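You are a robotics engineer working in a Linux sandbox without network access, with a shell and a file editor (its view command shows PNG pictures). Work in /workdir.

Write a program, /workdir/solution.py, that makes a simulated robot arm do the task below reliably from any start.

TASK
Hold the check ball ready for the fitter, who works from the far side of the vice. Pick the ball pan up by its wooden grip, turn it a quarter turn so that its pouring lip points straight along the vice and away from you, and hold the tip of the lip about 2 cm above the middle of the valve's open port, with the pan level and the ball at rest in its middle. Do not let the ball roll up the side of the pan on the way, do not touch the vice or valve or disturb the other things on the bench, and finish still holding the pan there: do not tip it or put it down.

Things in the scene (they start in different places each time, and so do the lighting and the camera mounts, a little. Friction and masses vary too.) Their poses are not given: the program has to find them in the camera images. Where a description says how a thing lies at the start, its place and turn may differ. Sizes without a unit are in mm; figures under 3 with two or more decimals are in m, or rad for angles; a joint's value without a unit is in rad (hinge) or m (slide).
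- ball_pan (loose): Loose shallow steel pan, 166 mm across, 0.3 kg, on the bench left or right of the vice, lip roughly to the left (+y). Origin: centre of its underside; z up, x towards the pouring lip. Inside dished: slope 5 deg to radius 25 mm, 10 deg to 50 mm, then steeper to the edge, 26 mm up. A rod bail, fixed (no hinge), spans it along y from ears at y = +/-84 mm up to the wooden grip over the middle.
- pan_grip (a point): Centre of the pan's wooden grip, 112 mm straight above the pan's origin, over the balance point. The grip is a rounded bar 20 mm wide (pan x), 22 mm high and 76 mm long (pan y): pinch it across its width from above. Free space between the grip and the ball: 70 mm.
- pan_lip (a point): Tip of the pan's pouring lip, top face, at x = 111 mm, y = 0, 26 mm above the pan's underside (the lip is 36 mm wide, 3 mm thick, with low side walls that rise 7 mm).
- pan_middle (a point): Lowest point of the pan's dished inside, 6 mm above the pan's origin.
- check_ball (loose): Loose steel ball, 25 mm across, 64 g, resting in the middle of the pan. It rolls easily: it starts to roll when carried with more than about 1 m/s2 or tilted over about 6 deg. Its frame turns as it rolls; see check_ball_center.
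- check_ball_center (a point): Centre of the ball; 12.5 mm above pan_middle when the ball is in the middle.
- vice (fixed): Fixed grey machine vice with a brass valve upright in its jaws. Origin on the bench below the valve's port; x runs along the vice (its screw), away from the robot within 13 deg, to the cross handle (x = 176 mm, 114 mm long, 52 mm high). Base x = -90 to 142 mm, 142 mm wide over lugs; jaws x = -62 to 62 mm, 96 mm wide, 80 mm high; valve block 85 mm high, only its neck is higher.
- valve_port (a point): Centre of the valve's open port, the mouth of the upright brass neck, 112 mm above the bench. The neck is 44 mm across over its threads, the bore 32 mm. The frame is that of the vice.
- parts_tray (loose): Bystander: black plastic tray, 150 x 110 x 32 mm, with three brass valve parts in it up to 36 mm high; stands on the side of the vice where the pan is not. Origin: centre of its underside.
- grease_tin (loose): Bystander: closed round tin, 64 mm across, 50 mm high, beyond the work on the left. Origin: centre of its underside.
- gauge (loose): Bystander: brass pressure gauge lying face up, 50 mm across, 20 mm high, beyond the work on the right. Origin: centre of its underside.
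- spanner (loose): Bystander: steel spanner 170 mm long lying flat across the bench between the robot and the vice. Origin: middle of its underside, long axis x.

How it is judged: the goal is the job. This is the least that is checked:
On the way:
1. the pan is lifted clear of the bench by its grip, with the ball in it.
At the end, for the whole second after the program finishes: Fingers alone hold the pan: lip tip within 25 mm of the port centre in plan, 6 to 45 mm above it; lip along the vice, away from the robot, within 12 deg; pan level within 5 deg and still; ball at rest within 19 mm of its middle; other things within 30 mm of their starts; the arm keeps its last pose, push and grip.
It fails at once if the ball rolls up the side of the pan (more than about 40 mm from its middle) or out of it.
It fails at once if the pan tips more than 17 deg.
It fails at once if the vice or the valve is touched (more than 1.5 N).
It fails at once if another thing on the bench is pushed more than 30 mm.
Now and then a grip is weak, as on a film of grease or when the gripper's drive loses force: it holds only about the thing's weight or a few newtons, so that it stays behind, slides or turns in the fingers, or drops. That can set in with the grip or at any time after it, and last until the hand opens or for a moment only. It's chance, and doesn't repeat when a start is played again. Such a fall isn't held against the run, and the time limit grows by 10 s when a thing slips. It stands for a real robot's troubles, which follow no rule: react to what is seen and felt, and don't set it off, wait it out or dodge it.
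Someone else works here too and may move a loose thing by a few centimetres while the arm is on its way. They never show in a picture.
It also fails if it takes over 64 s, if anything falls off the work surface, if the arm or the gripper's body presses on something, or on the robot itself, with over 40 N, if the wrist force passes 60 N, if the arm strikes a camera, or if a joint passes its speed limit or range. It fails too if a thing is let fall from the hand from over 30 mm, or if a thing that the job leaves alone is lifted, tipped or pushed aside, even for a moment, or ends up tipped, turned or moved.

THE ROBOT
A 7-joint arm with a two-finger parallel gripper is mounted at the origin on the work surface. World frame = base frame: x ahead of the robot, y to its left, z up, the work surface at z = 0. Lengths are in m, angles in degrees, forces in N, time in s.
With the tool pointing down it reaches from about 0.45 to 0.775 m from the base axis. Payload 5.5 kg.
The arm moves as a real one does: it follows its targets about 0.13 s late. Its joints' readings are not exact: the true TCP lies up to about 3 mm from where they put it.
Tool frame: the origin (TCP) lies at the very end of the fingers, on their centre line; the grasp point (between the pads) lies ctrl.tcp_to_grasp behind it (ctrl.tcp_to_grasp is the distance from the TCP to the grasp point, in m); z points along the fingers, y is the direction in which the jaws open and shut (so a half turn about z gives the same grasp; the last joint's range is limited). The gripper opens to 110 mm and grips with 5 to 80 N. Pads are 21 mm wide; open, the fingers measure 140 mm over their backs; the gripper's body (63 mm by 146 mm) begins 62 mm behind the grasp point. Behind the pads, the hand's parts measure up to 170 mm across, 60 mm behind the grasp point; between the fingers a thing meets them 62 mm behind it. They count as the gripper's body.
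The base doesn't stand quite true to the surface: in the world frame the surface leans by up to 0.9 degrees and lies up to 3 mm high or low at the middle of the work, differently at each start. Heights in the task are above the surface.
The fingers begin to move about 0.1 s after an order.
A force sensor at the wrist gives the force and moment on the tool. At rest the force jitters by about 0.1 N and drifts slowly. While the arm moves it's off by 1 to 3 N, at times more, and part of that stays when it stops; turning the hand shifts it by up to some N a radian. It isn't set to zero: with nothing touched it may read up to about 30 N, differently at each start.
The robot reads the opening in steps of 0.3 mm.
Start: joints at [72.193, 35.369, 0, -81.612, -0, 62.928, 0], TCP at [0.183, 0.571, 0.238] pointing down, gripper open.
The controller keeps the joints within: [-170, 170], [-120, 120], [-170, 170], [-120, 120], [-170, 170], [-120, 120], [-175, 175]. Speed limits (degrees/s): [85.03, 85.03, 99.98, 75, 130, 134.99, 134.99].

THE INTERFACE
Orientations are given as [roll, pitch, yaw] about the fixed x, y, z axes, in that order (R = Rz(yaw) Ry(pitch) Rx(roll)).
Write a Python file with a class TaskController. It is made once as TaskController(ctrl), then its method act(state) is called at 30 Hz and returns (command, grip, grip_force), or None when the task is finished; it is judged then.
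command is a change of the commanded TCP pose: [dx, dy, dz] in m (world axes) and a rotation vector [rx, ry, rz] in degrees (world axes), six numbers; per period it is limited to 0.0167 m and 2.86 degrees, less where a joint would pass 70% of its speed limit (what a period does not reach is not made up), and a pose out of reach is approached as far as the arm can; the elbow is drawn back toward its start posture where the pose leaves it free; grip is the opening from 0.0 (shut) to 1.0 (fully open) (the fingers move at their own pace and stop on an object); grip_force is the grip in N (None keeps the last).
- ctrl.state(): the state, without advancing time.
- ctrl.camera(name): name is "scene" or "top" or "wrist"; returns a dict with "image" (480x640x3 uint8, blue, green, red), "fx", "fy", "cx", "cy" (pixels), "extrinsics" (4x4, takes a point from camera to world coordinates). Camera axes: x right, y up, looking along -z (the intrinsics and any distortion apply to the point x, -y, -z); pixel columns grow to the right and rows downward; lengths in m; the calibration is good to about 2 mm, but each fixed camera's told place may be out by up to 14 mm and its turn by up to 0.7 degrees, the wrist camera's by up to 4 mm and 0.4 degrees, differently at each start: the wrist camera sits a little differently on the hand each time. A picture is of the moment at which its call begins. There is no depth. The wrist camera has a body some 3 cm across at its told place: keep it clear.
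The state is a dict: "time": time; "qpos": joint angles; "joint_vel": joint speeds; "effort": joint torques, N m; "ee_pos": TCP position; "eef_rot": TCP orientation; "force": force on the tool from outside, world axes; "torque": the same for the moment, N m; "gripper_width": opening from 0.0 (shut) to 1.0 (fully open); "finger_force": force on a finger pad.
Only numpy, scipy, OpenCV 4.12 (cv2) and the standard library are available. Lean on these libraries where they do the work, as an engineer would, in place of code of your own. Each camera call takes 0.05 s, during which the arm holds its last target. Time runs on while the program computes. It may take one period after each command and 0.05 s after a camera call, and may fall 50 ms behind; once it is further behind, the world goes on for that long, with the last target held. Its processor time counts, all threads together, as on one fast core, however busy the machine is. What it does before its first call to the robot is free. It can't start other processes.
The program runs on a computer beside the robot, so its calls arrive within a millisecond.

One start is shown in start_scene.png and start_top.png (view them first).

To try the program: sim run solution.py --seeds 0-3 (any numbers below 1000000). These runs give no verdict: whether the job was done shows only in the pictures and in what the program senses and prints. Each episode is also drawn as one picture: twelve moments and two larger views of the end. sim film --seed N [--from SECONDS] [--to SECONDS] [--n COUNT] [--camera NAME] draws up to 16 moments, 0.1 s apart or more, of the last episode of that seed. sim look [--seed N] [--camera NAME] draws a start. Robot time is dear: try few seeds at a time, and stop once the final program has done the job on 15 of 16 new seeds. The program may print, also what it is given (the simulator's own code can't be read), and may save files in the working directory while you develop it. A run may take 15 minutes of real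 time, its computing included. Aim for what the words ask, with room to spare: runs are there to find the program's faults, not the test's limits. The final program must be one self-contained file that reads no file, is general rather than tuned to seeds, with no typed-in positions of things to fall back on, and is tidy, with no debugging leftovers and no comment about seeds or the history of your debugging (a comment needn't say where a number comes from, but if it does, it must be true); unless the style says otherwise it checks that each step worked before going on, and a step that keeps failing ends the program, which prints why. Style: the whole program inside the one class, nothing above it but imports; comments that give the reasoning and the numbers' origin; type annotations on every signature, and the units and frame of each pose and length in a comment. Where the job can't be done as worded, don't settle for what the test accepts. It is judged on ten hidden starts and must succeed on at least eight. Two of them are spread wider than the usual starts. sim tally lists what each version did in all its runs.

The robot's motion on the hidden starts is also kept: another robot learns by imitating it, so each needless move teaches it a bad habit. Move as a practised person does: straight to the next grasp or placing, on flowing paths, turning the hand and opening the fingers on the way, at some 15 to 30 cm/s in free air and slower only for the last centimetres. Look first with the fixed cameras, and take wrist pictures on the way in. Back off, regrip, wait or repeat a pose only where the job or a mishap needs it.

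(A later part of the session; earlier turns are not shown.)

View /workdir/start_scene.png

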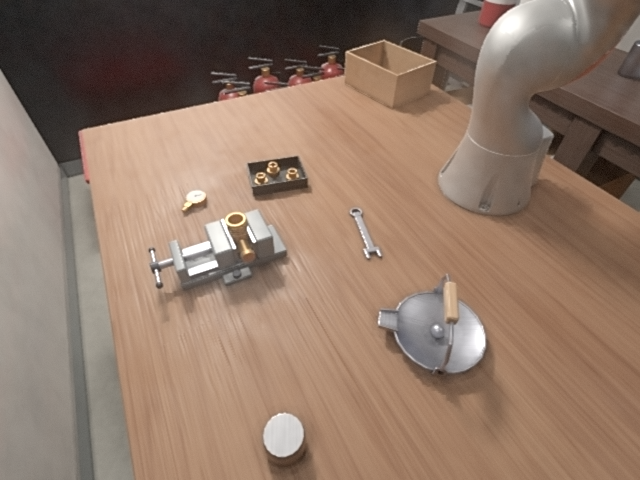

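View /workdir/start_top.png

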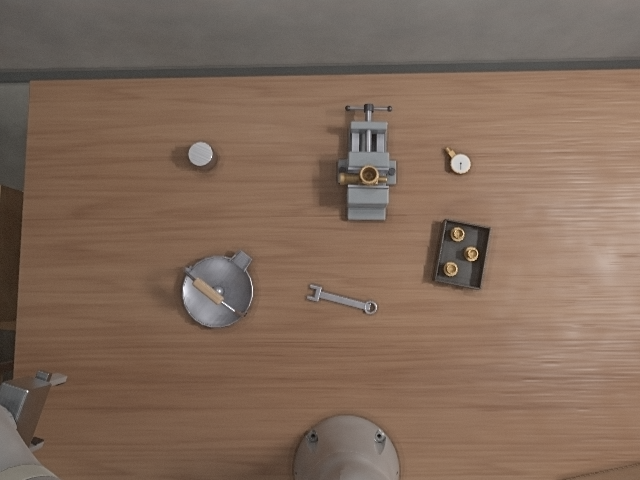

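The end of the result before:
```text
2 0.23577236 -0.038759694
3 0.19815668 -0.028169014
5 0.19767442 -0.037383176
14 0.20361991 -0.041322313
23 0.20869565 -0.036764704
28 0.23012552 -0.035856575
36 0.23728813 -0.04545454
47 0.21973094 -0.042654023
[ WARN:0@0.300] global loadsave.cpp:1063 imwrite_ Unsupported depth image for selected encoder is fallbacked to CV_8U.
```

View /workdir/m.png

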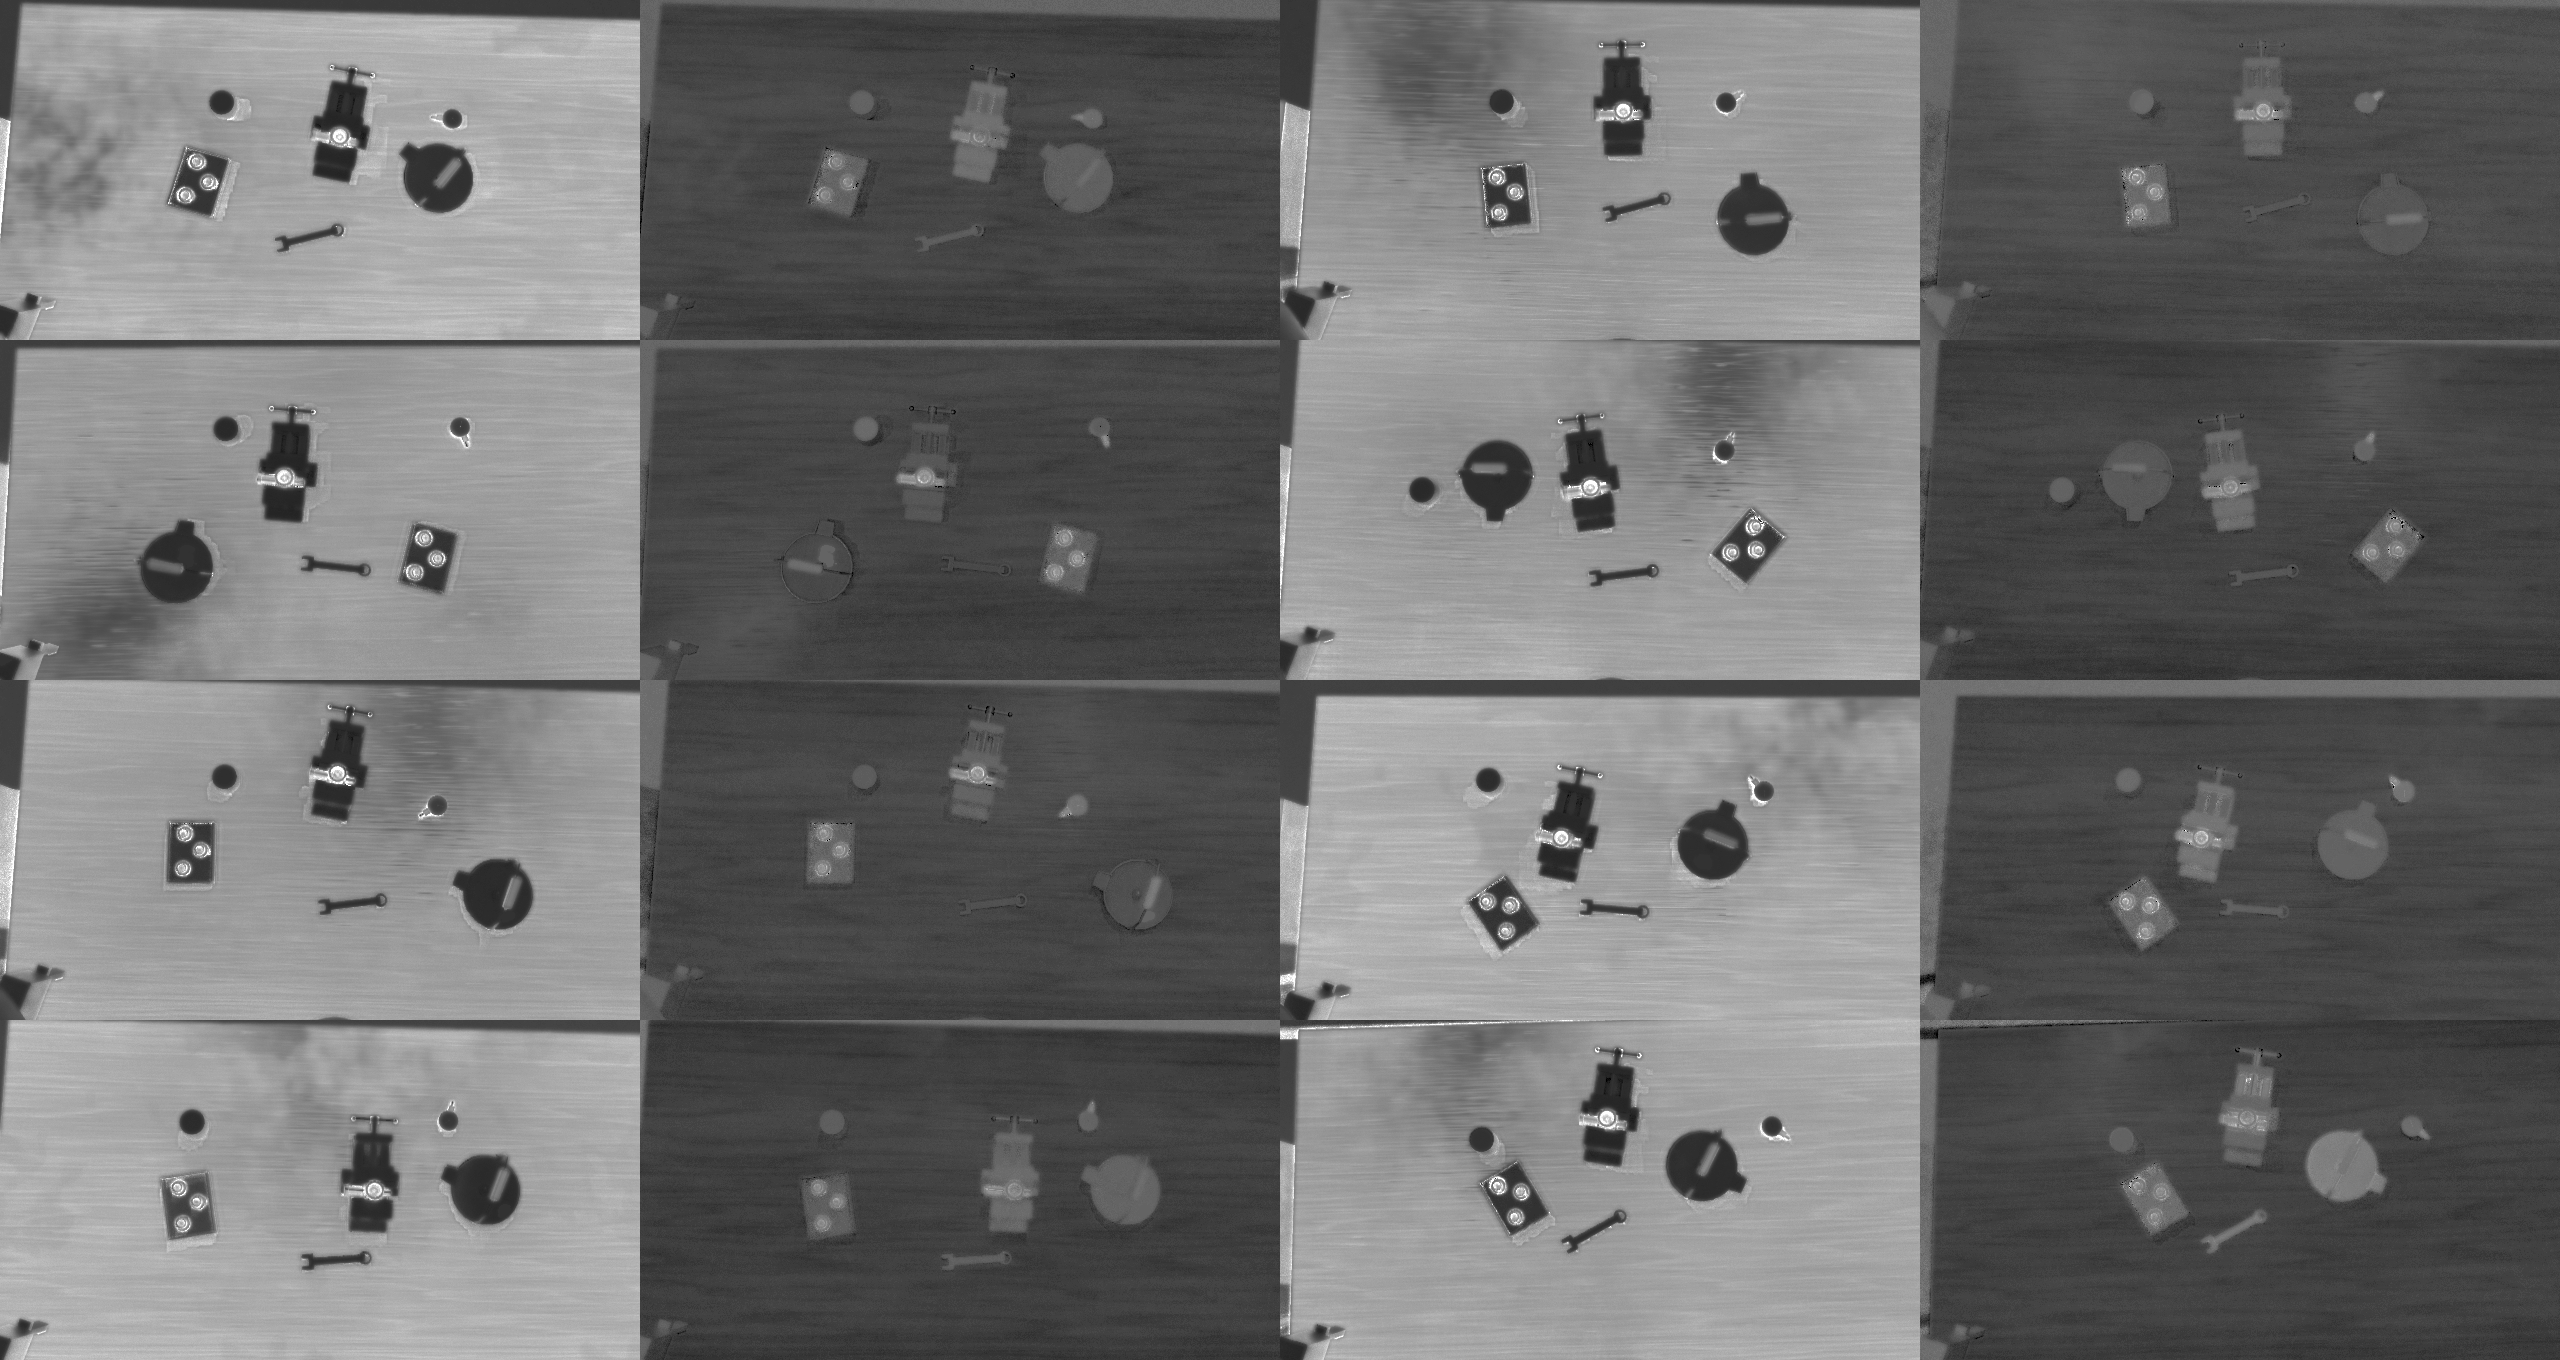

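```bash
cd /workdir; cat > coarse.py <<'E'
import cv2,numpy as np,pickle,glob,time
from scipy.spatial.transform import Rotation as Ro
def warmth(im):
    b,g,r=cv2.split(im.astype(np.float32)); return (r-b)/(r+b+10)
def project(cam,P):
    E=cam['extrinsics']; q=(P-E[:3,3])@E[:3,:3]; d=np.maximum(-q[...,2],1e-3)
    return np.stack([cam['cx']+cam['fx']*q[...,0]/d,cam['cy']-cam['fy']*q[...,1]/d],-1)
def sample(img,uv):
    sh=uv.shape[:-1]; m=uv.reshape(sh[0],-1,2).astype(np.float32)
    return cv2.remap(img,m,None,cv2.INTER_LINEAR,borderMode=cv2.BORDER_REPLICATE).reshape(sh+img.shape[2:])
def grid(xs,ys,z):
    X,Y=np.meshgrid(xs,ys,indexing='ij'); return np.stack([X,Y,np.full_like(X,z)],-1)
def place(P,pos,yaw):
    c,s=np.cos(yaw)[...,None],np.sin(yaw)[...,None]
    return np.stack([c*P[:,0]-s*P[:,1],s*P[:,0]+c*P[:,1],P[:,2]+0*c],-1)+pos
def find_pan(cam,w):
    G=grid(np.arange(.15,.93,.003),np.arange(-.62,.62,.003),.026)
    plan=sample(np.clip(w,0.03,.15),project(cam,G))
    k=np.arange(-34,35)*.003; r=np.hypot(*np.meshgrid(k,k))
    sc=cv2.matchTemplate(plan,(r>.084).astype(np.float32),cv2.TM_CCOEFF_NORMED)
    i,j=np.unravel_index(sc.argmax(),sc.shape); pos=G[i+34,j+34]*[1,1,0]
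    yaws=np.radians(np.arange(-180,180,1.))
    def m(xs,ys,z): return sample(np.clip(w,0,.15),project(cam,place(grid(np.array(xs),np.array(ys),z).reshape(-1,3),pos,yaws))).mean(1)
    s=m([.092,.098,.104],[-.028,-.023,.023,.028],.026)-m([.092,.098,.104],[-.013,0,.013],.026)+m([-.005,0,.005],[-.03,-.02,.02,.03],.12)
    return pos,yaws[s.argmax()],sc.max(),s.max()
def find_vice(cam,w):
    G=grid(np.arange(.35,1.0,.003),np.arange(-.35,.35,.003),.07)
    plan=sample(np.clip(w,0.0,.2),project(cam,G))
    k=grid(np.arange(-40,66)*.003,np.arange(-28,29)*.003,0)
    best=(-1,)
    for a in np.radians(np.arange(-24,25,3)):
        x=k[...,0]*np.cos(a)+k[...,1]*np.sin(a); y=-k[...,0]*np.sin(a)+k[...,1]*np.cos(a)
        T=~((x>-.095)&(x<.14)&(abs(y)<.048))|(abs(x)<.014)|(np.hypot(x,y)<.022)
        sc=cv2.matchTemplate(plan,T.astype(np.float32),cv2.TM_CCOEFF_NORMED)
        if sc.max()>best[0]:
            i,j=np.unravel_index(sc.argmax(),sc.shape); best=(sc.max(),G[i+40,j+28]*[1,1,0],a)
    return best[1],best[2],best[0]
if __name__=='__main__':
    cam=pickle.load(open(sorted(glob.glob('data/s_*'))[0],'rb'))['top']; o=[]
    for s in range(48):
        im=cv2.imread(f'looks/top_{s}.png'); w=warmth(im); t=time.time()
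        p=find_pan(cam,w); v=find_vice(cam,w)
        print(s,p[0].round(3),round(np.degrees(p[1])),np.round(p[2:],2),v[0].round(3),round(np.degrees(v[1])),round(v[2],2),round(time.time()-t,3))
        for P,q in (([[0,0,.026],[.111,0,.026]],p),([[0,0,.112],[.176,0,.052]],v)):
            u=project(cam,place(np.array(P),q[0],np.array(q[1]))).round().astype(int); cv2.line(im,u[0],u[1],(0,255,0),1)
        o.append(im[70:370,120:560])
    cv2.imwrite('m.png',np.vstack([np.hstack(o[i:i+6]) for i in range(0,48,6)]))
E
python3 coarse.py
```

View /workdir/m.png

```text
0 [ 0.483 -0.305  0.   ] 86 [0.86 0.29] [ 0.653 -0.077  0.   ] -12 0.84 0.047
1 [ 0.552 -0.299  0.   ] -116 [0.87 0.27] [0.515 0.067 0.   ] 12 0.84 0.055
2 [ 0.525 -0.245  0.   ] 47 [0.85 0.27] [ 0.611 -0.011  0.   ] -12 0.84 0.046
3 [ 0.426 -0.326  0.   ] 4 [0.88 0.26] [ 0.671 -0.02   0.   ] 0 0.86 0.058
4 [ 0.609 -0.311  0.   ] 146 [0.87 0.28] [ 0.638 -0.089  0.   ] -12 0.83 0.059
5 [0.417 0.376 0.   ] -12 [0.82 0.24] [0.611 0.112 0.   ] -6 0.84 0.045
6 [0.519 0.352 0.   ] -106 [0.87 0.27] [0.572 0.07  0.   ] -6 0.85 0.053
7 [ 0.423 -0.335  0.   ] -88 [0.85 0.29] [ 0.71  -0.056  0.   ] -9 0.8 0.062
8 [0.531 0.376 0.   ] -139 [0.84 0.28] [0.518 0.184 0.   ] 3 0.83 0.066
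9 [0.414 0.253 0.   ] -36 [0.87 0.28] [ 0.62  -0.005  0.   ] 9 0.84 0.064
10 [ 0.417 -0.305  0.   ] -45 [0.86 0.27] [ 0.614 -0.071  0.   ] -12 0.84 0.057
11 [0.435 0.241 0.   ] 135 [0.87 0.28] [ 0.488 -0.092  0.   ] -12 0.83 0.048
12 [ 0.576 -0.356  0.   ] -128 [0.87 0.24] [0.527 0.088 0.   ] -9 0.83 0.05
13 [ 0.546 -0.359  0.   ] 153 [0.86 0.27] [ 0.614 -0.059  0.   ] -6 0.86 0.052
14 [0.636 0.283 0.   ] 179 [0.86 0.26] [0.59  0.055 0.   ] 6 0.84 0.053
15 [0.432 0.232 0.   ] -34 [0.89 0.26] [ 0.593 -0.05   0.   ] -12 0.84 0.053
16 [ 0.528 -0.179  0.   ] 159 [0.87 0.28] [0.647 0.004 0.   ] -3 0.84 0.05
17 [0.477 0.22  0.   ] 133 [0.87 0.24] [ 0.653 -0.041  0.   ] -6 0.85 0.052
18 [0.651 0.244 0.   ] 127 [0.88 0.28] [ 0.719 -0.086  0.   ] -12 0.83 0.057
19 [0.543 0.34  0.   ] 150 [0.86 0.27] [0.605 0.145 0.   ] -12 0.84 0.061
20 [0.546 0.331 0.   ] -157 [0.86 0.25] [0.548 0.058 0.   ] 0 0.85 0.045
21 [0.48  0.355 0.   ] -29 [0.85 0.27] [0.56  0.058 0.   ] -9 0.83 0.046
22 [0.381 0.259 0.   ] 118 [0.86 0.27] [ 0.656 -0.176  0.   ] 3 0.82 0.055
23 [ 0.438 -0.383  0.   ] 68 [0.87 0.27] [ 0.713 -0.008  0.   ] -12 0.82 0.045
24 [ 0.396 -0.2    0.   ] -32 [0.86 0.27] [ 0.608 -0.11   0.   ] 0 0.85 0.043
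25 [ 0.399 -0.299  0.   ] -57 [0.89 0.24] [ 0.683 -0.056  0.   ] -3 0.83 0.041
26 [0.585 0.391 0.   ] 160 [0.87 0.27] [ 0.557 -0.026  0.   ] 3 0.84 0.04
27 [ 0.36  -0.269  0.   ] -3 [0.88 0.27] [ 0.668 -0.17   0.   ] -6 0.83 0.044
28 [ 0.558 -0.236  0.   ] -22 [0.9  0.24] [0.566 0.118 0.   ] -15 0.82 0.041
29 [ 0.432 -0.236  0.   ] -3 [0.87 0.28] [0.515 0.013 0.   ] -6 0.84 0.042
30 [0.423 0.262 0.   ] -49 [0.86 0.28] [0.692 0.019 0.   ] 3 0.85 0.043
31 [ 0.402 -0.311  0.   ] 118 [0.86 0.26] [ 0.692 -0.023  0.   ] -3 0.83 0.044
32 [0.555 0.385 0.   ] -91 [0.88 0.24] [ 0.608 -0.041  0.   ] -3 0.86 0.041
33 [ 0.546 -0.263  0.   ] 105 [0.85 0.27] [0.692 0.049 0.   ] -9 0.84 0.053
34 [0.441 0.298 0.   ] 114 [0.87 0.25] [0.512 0.043 0.   ] 0 0.84 0.059
35 [0.423 0.175 0.   ] -64 [0.87 0.26] [ 0.638 -0.005  0.   ] 12 0.85 0.061
36 [ 0.543 -0.359  0.   ] 65 [0.86 0.28] [ 0.536 -0.083  0.   ] -3 0.84 0.061
37 [ 0.384 -0.413  0.   ] 93 [0.88 0.27] [0.695 0.01  0.   ] 6 0.84 0.061
38 [0.459 0.271 0.   ] -115 [0.87 0.27] [ 0.716 -0.074  0.   ] 0 0.84 0.044
39 [0.378 0.37  0.   ] -100 [0.87 0.28] [0.62  0.067 0.   ] -6 0.84 0.041
40 [0.414 0.277 0.   ] -13 [0.9  0.24] [0.584 0.052 0.   ] -12 0.85 0.038
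41 [0.651 0.184 0.   ] 101 [0.86 0.26] [ 0.632 -0.008  0.   ] 9 0.83 0.039
42 [ 0.402 -0.281  0.   ] -20 [0.86 0.27] [ 0.572 -0.011  0.   ] 3 0.85 0.038
43 [ 0.447 -0.281  0.   ] -56 [0.84 0.29] [ 0.605 -0.077  0.   ] 9 0.85 0.041
44 [ 0.51  -0.365  0.   ] -131 [0.86 0.28] [0.557 0.025 0.   ] 12 0.85 0.042
45 [0.363 0.328 0.   ] -6 [0.88 0.27] [0.551 0.1   0.   ] 6 0.85 0.041
46 [ 0.498 -0.209  0.   ] -62 [0.86 0.28] [ 0.68  -0.083  0.   ] 3 0.84 0.042
47 [ 0.603 -0.209  0.   ] -117 [0.85 0.28] [0.701 0.016 0.   ] -9 0.84 0.039
```

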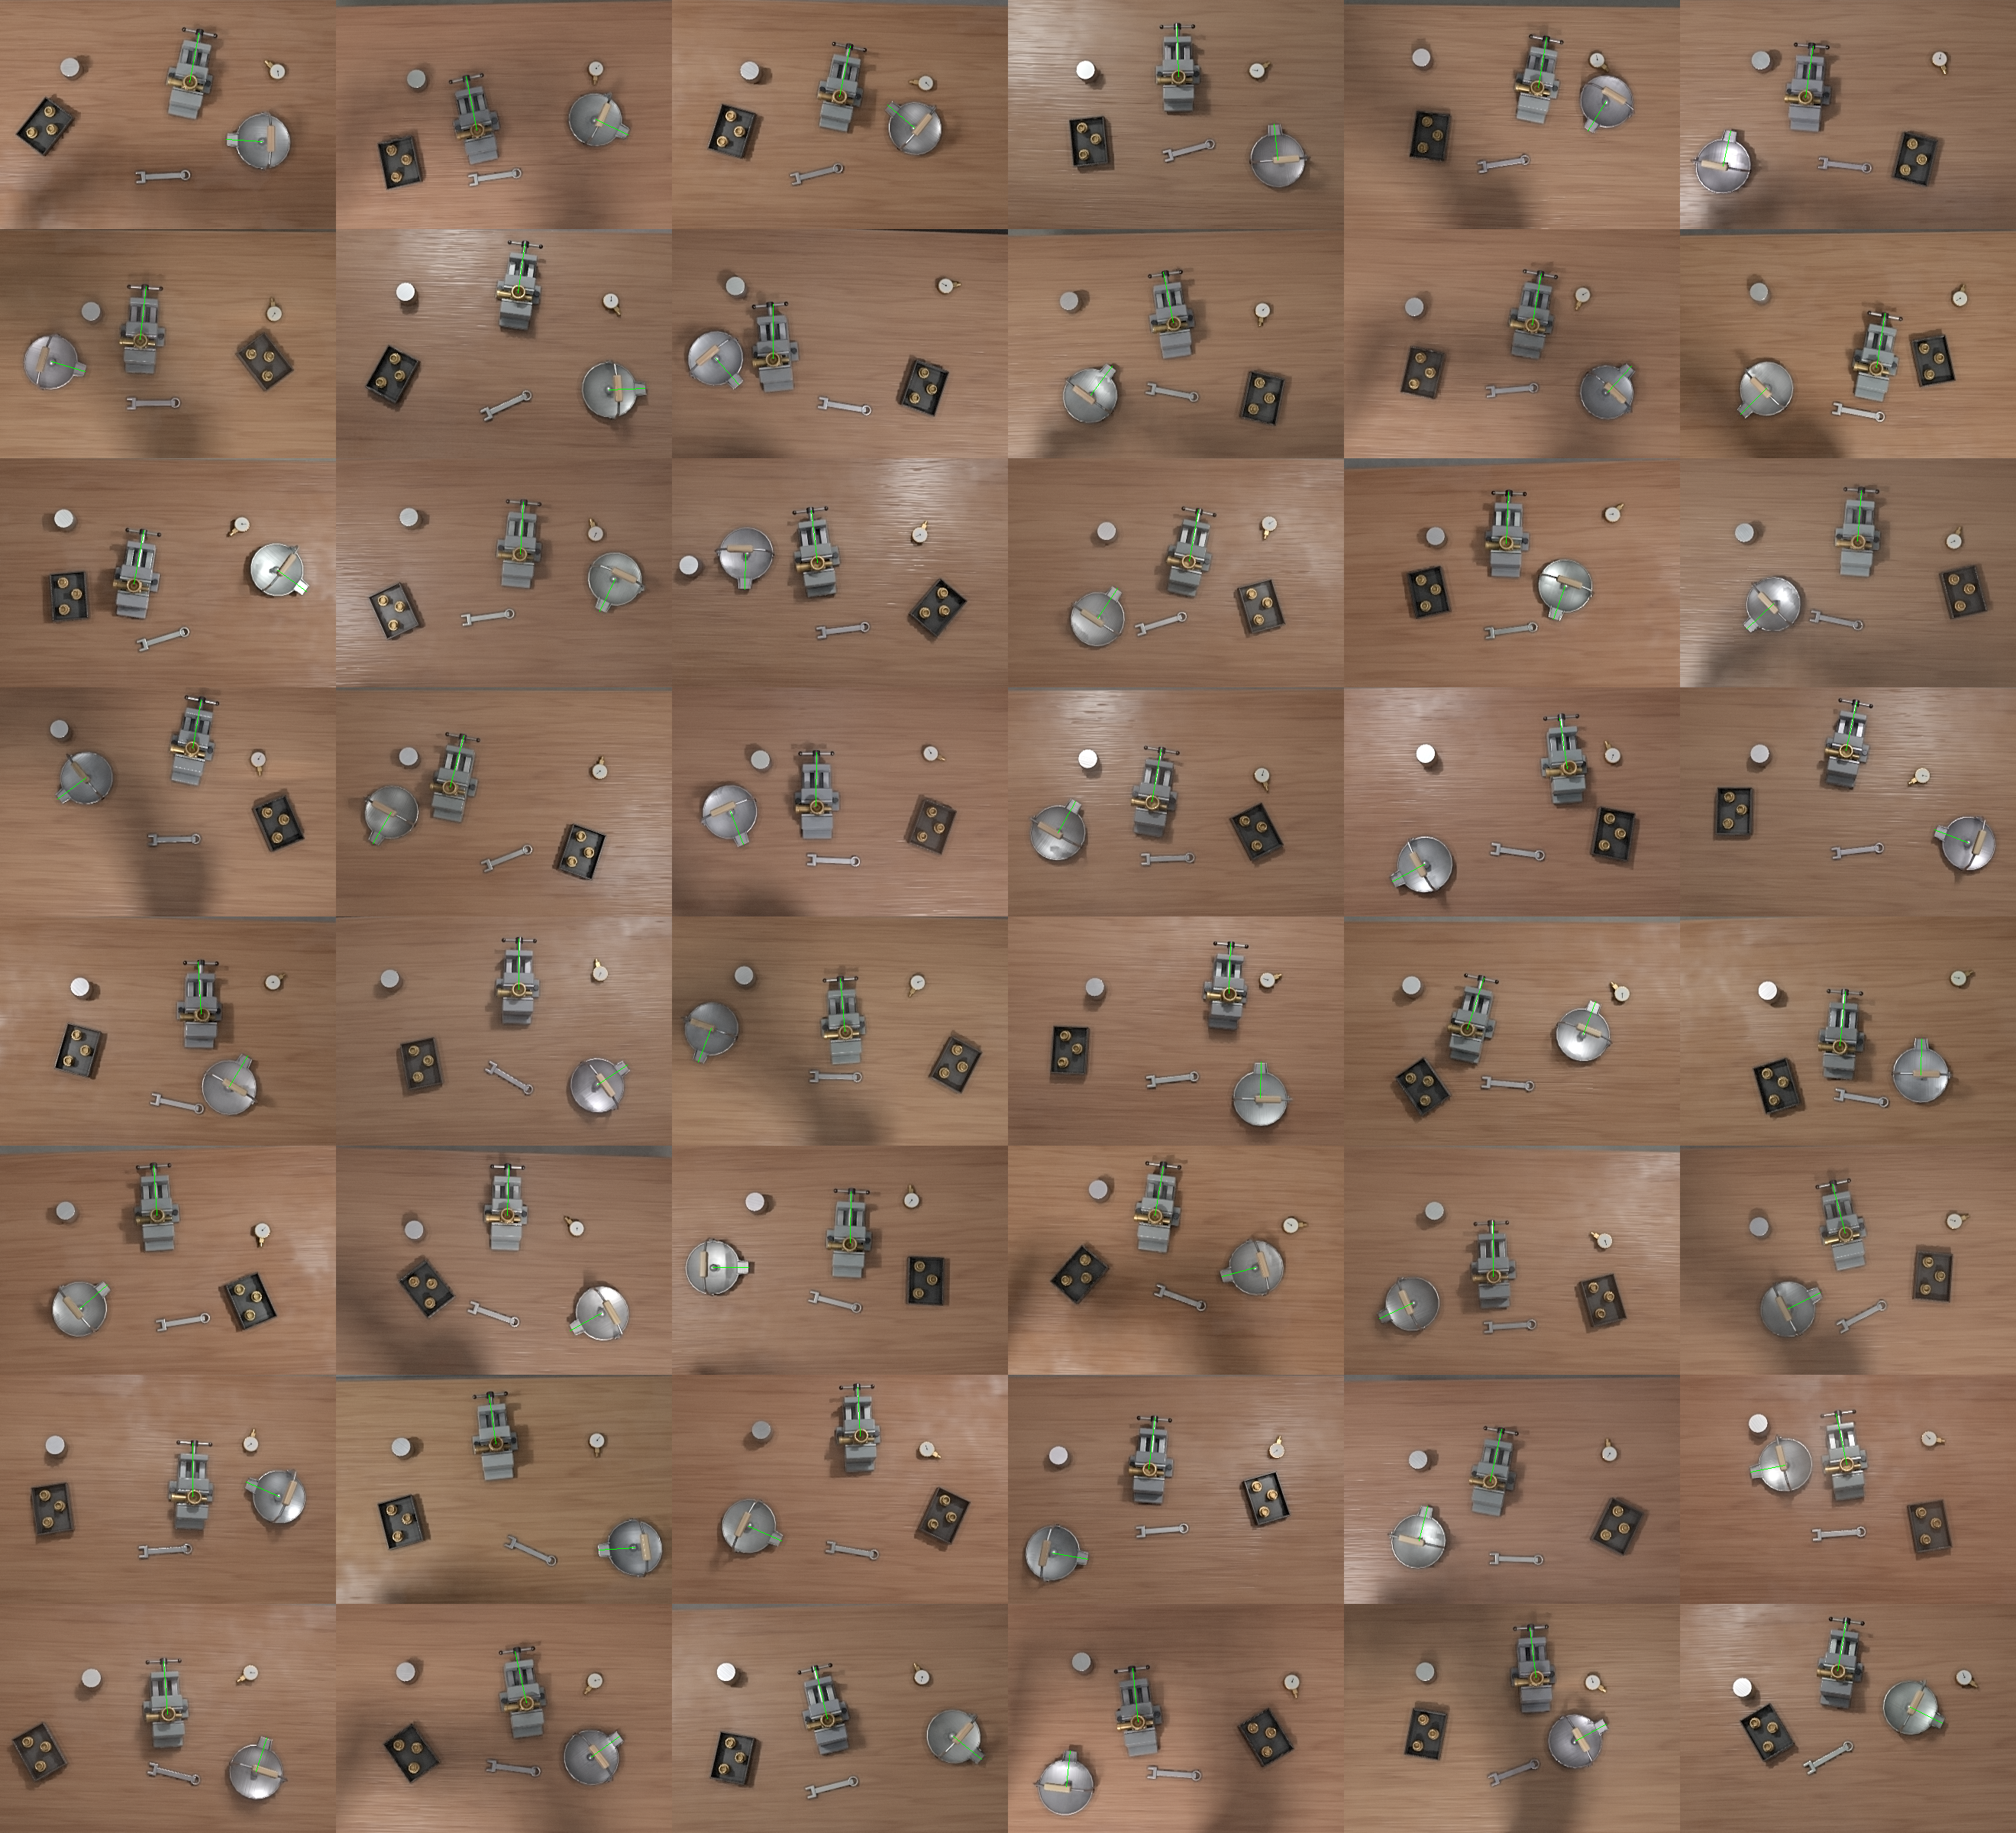

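```bash
cd /workdir; (sed '/^if __name__/,$d' coarse.py; cat <<'E'
class TaskController:
    def __init__(s, ctrl):
        s.c=ctrl; s.g=s.run(); s.log=[]; s.pics=[]; s.open=1.0
    def act(s, st):
        s.st=st
        r=next(s.g,None)
        s.log.append((st,s.p.copy(),s.yaw))
        if r is None: pickle.dump((s.log,s.pics),open(f'/workdir/data/p_{time.time():.0f}.pkl','wb'))
        return r
    def pic(s):
        st=s.c.state(); s.pics.append((st,s.c.camera('wrist')))
    def go(s,p,yaw,T,every=0):
        pol=lambda p,y:np.array([np.hypot(p[0],p[1]),np.arctan2(p[1],p[0]),p[2],y])
        a,b=pol(s.p,s.yaw),pol(p,yaw); n=int(T*30)
        for i in range(1,n+1):
            u=i/n; q=a+(b-a)*(3*u*u-2*u**3); P=np.array([q[0]*np.cos(q[1]),q[0]*np.sin(q[1]),q[2]])
            if every and i%every==0: s.pic()
            cmd=[*(P-s.p),0,0,np.degrees(q[3]-s.yaw)]; s.p,s.yaw=P,q[3]
            yield cmd,s.open,20
    def run(s):
        s.p=s.st['ee_pos'].copy(); s.yaw=np.radians(s.st['eef_rot'][2])
        cam=s.c.camera('top'); w=warmth(cam['image']); p=find_pan(cam,w); v=find_vice(cam,w); print(p,v); s.pic()
        f=np.radians(-270 if p[1]>0.3 else -90)
        yield from s.go(p[0]+[0,0,.2375],f+p[1],3.6,15)
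        yield from s.go(s.p,s.yaw,.4); s.pic()
        s.open=.6
        yield from s.go(p[0]+[0,0,.19],f+p[1],.7);yield from s.go(s.p,s.yaw,.3); s.pic()
        yield from s.go(p[0]+[0,0,.14],f+p[1],.7);yield from s.go(s.p,s.yaw,.3); s.pic()
        s.open=.18
        yield from s.go(p[0]+[0,0,.21],f+p[1],.7)
        yield from s.go(v[0]+[-.111*np.cos(v[1]),-.111*np.sin(v[1]),.205],f+v[1],3.2);yield from s.go(s.p,s.yaw,.5); s.pic()
E
) > probe.py; sim run probe.py --seeds 0; sim run probe.py --seeds 11;  python3 - <<'E'
import pickle,glob,cv2,numpy as np
o=[]
for f in sorted(glob.glob('data/p_*')):
    log,pics=pickle.load(open(f,'rb'))
    o+=[p[1]['image'] for p in pics][-8:]
cv2.imwrite('m.png',np.vstack([np.hstack(o[i:i+4]) for i in range(0,16,4)]))
E
```

View /workdir/m.png

```text
seed 0: ran (12.35 s)
  peaks (forces smoothed over 0.04 s; joint_speed as a share of its limit): {'wrist_N': 5.71, 'joint_speed': 0.45}
  printed:
    (array([ 0.483, -0.305,  0.   ]), np.float64(1.5009831567151235), np.float32(0.86109275), np.float32(0.29344827)) (array([ 0.653, -0.077,  0.   ]), np.float64(-0.20943951023931956), np.float32(0.84392715))
seed 0 drawn, picture: /workdir/pics/film_3_0.png
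1 run
seed 11: ran (12.35 s)
  peaks (forces smoothed over 0.04 s; joint_speed as a share of its limit): {'wrist_N': 2.03, 'joint_speed': 0.34}
  printed:
    (array([0.411, 0.268, 0.   ]), np.float64(2.356194490192345), np.float32(0.86095893), np.float32(0.28017026)) (array([ 0.47 , -0.071,  0.   ]), np.float64(-0.20943951023931956), np.float32(0.8423003))
seed 11 drawn, picture: /workdir/pics/film_4_11.png
1 run
```

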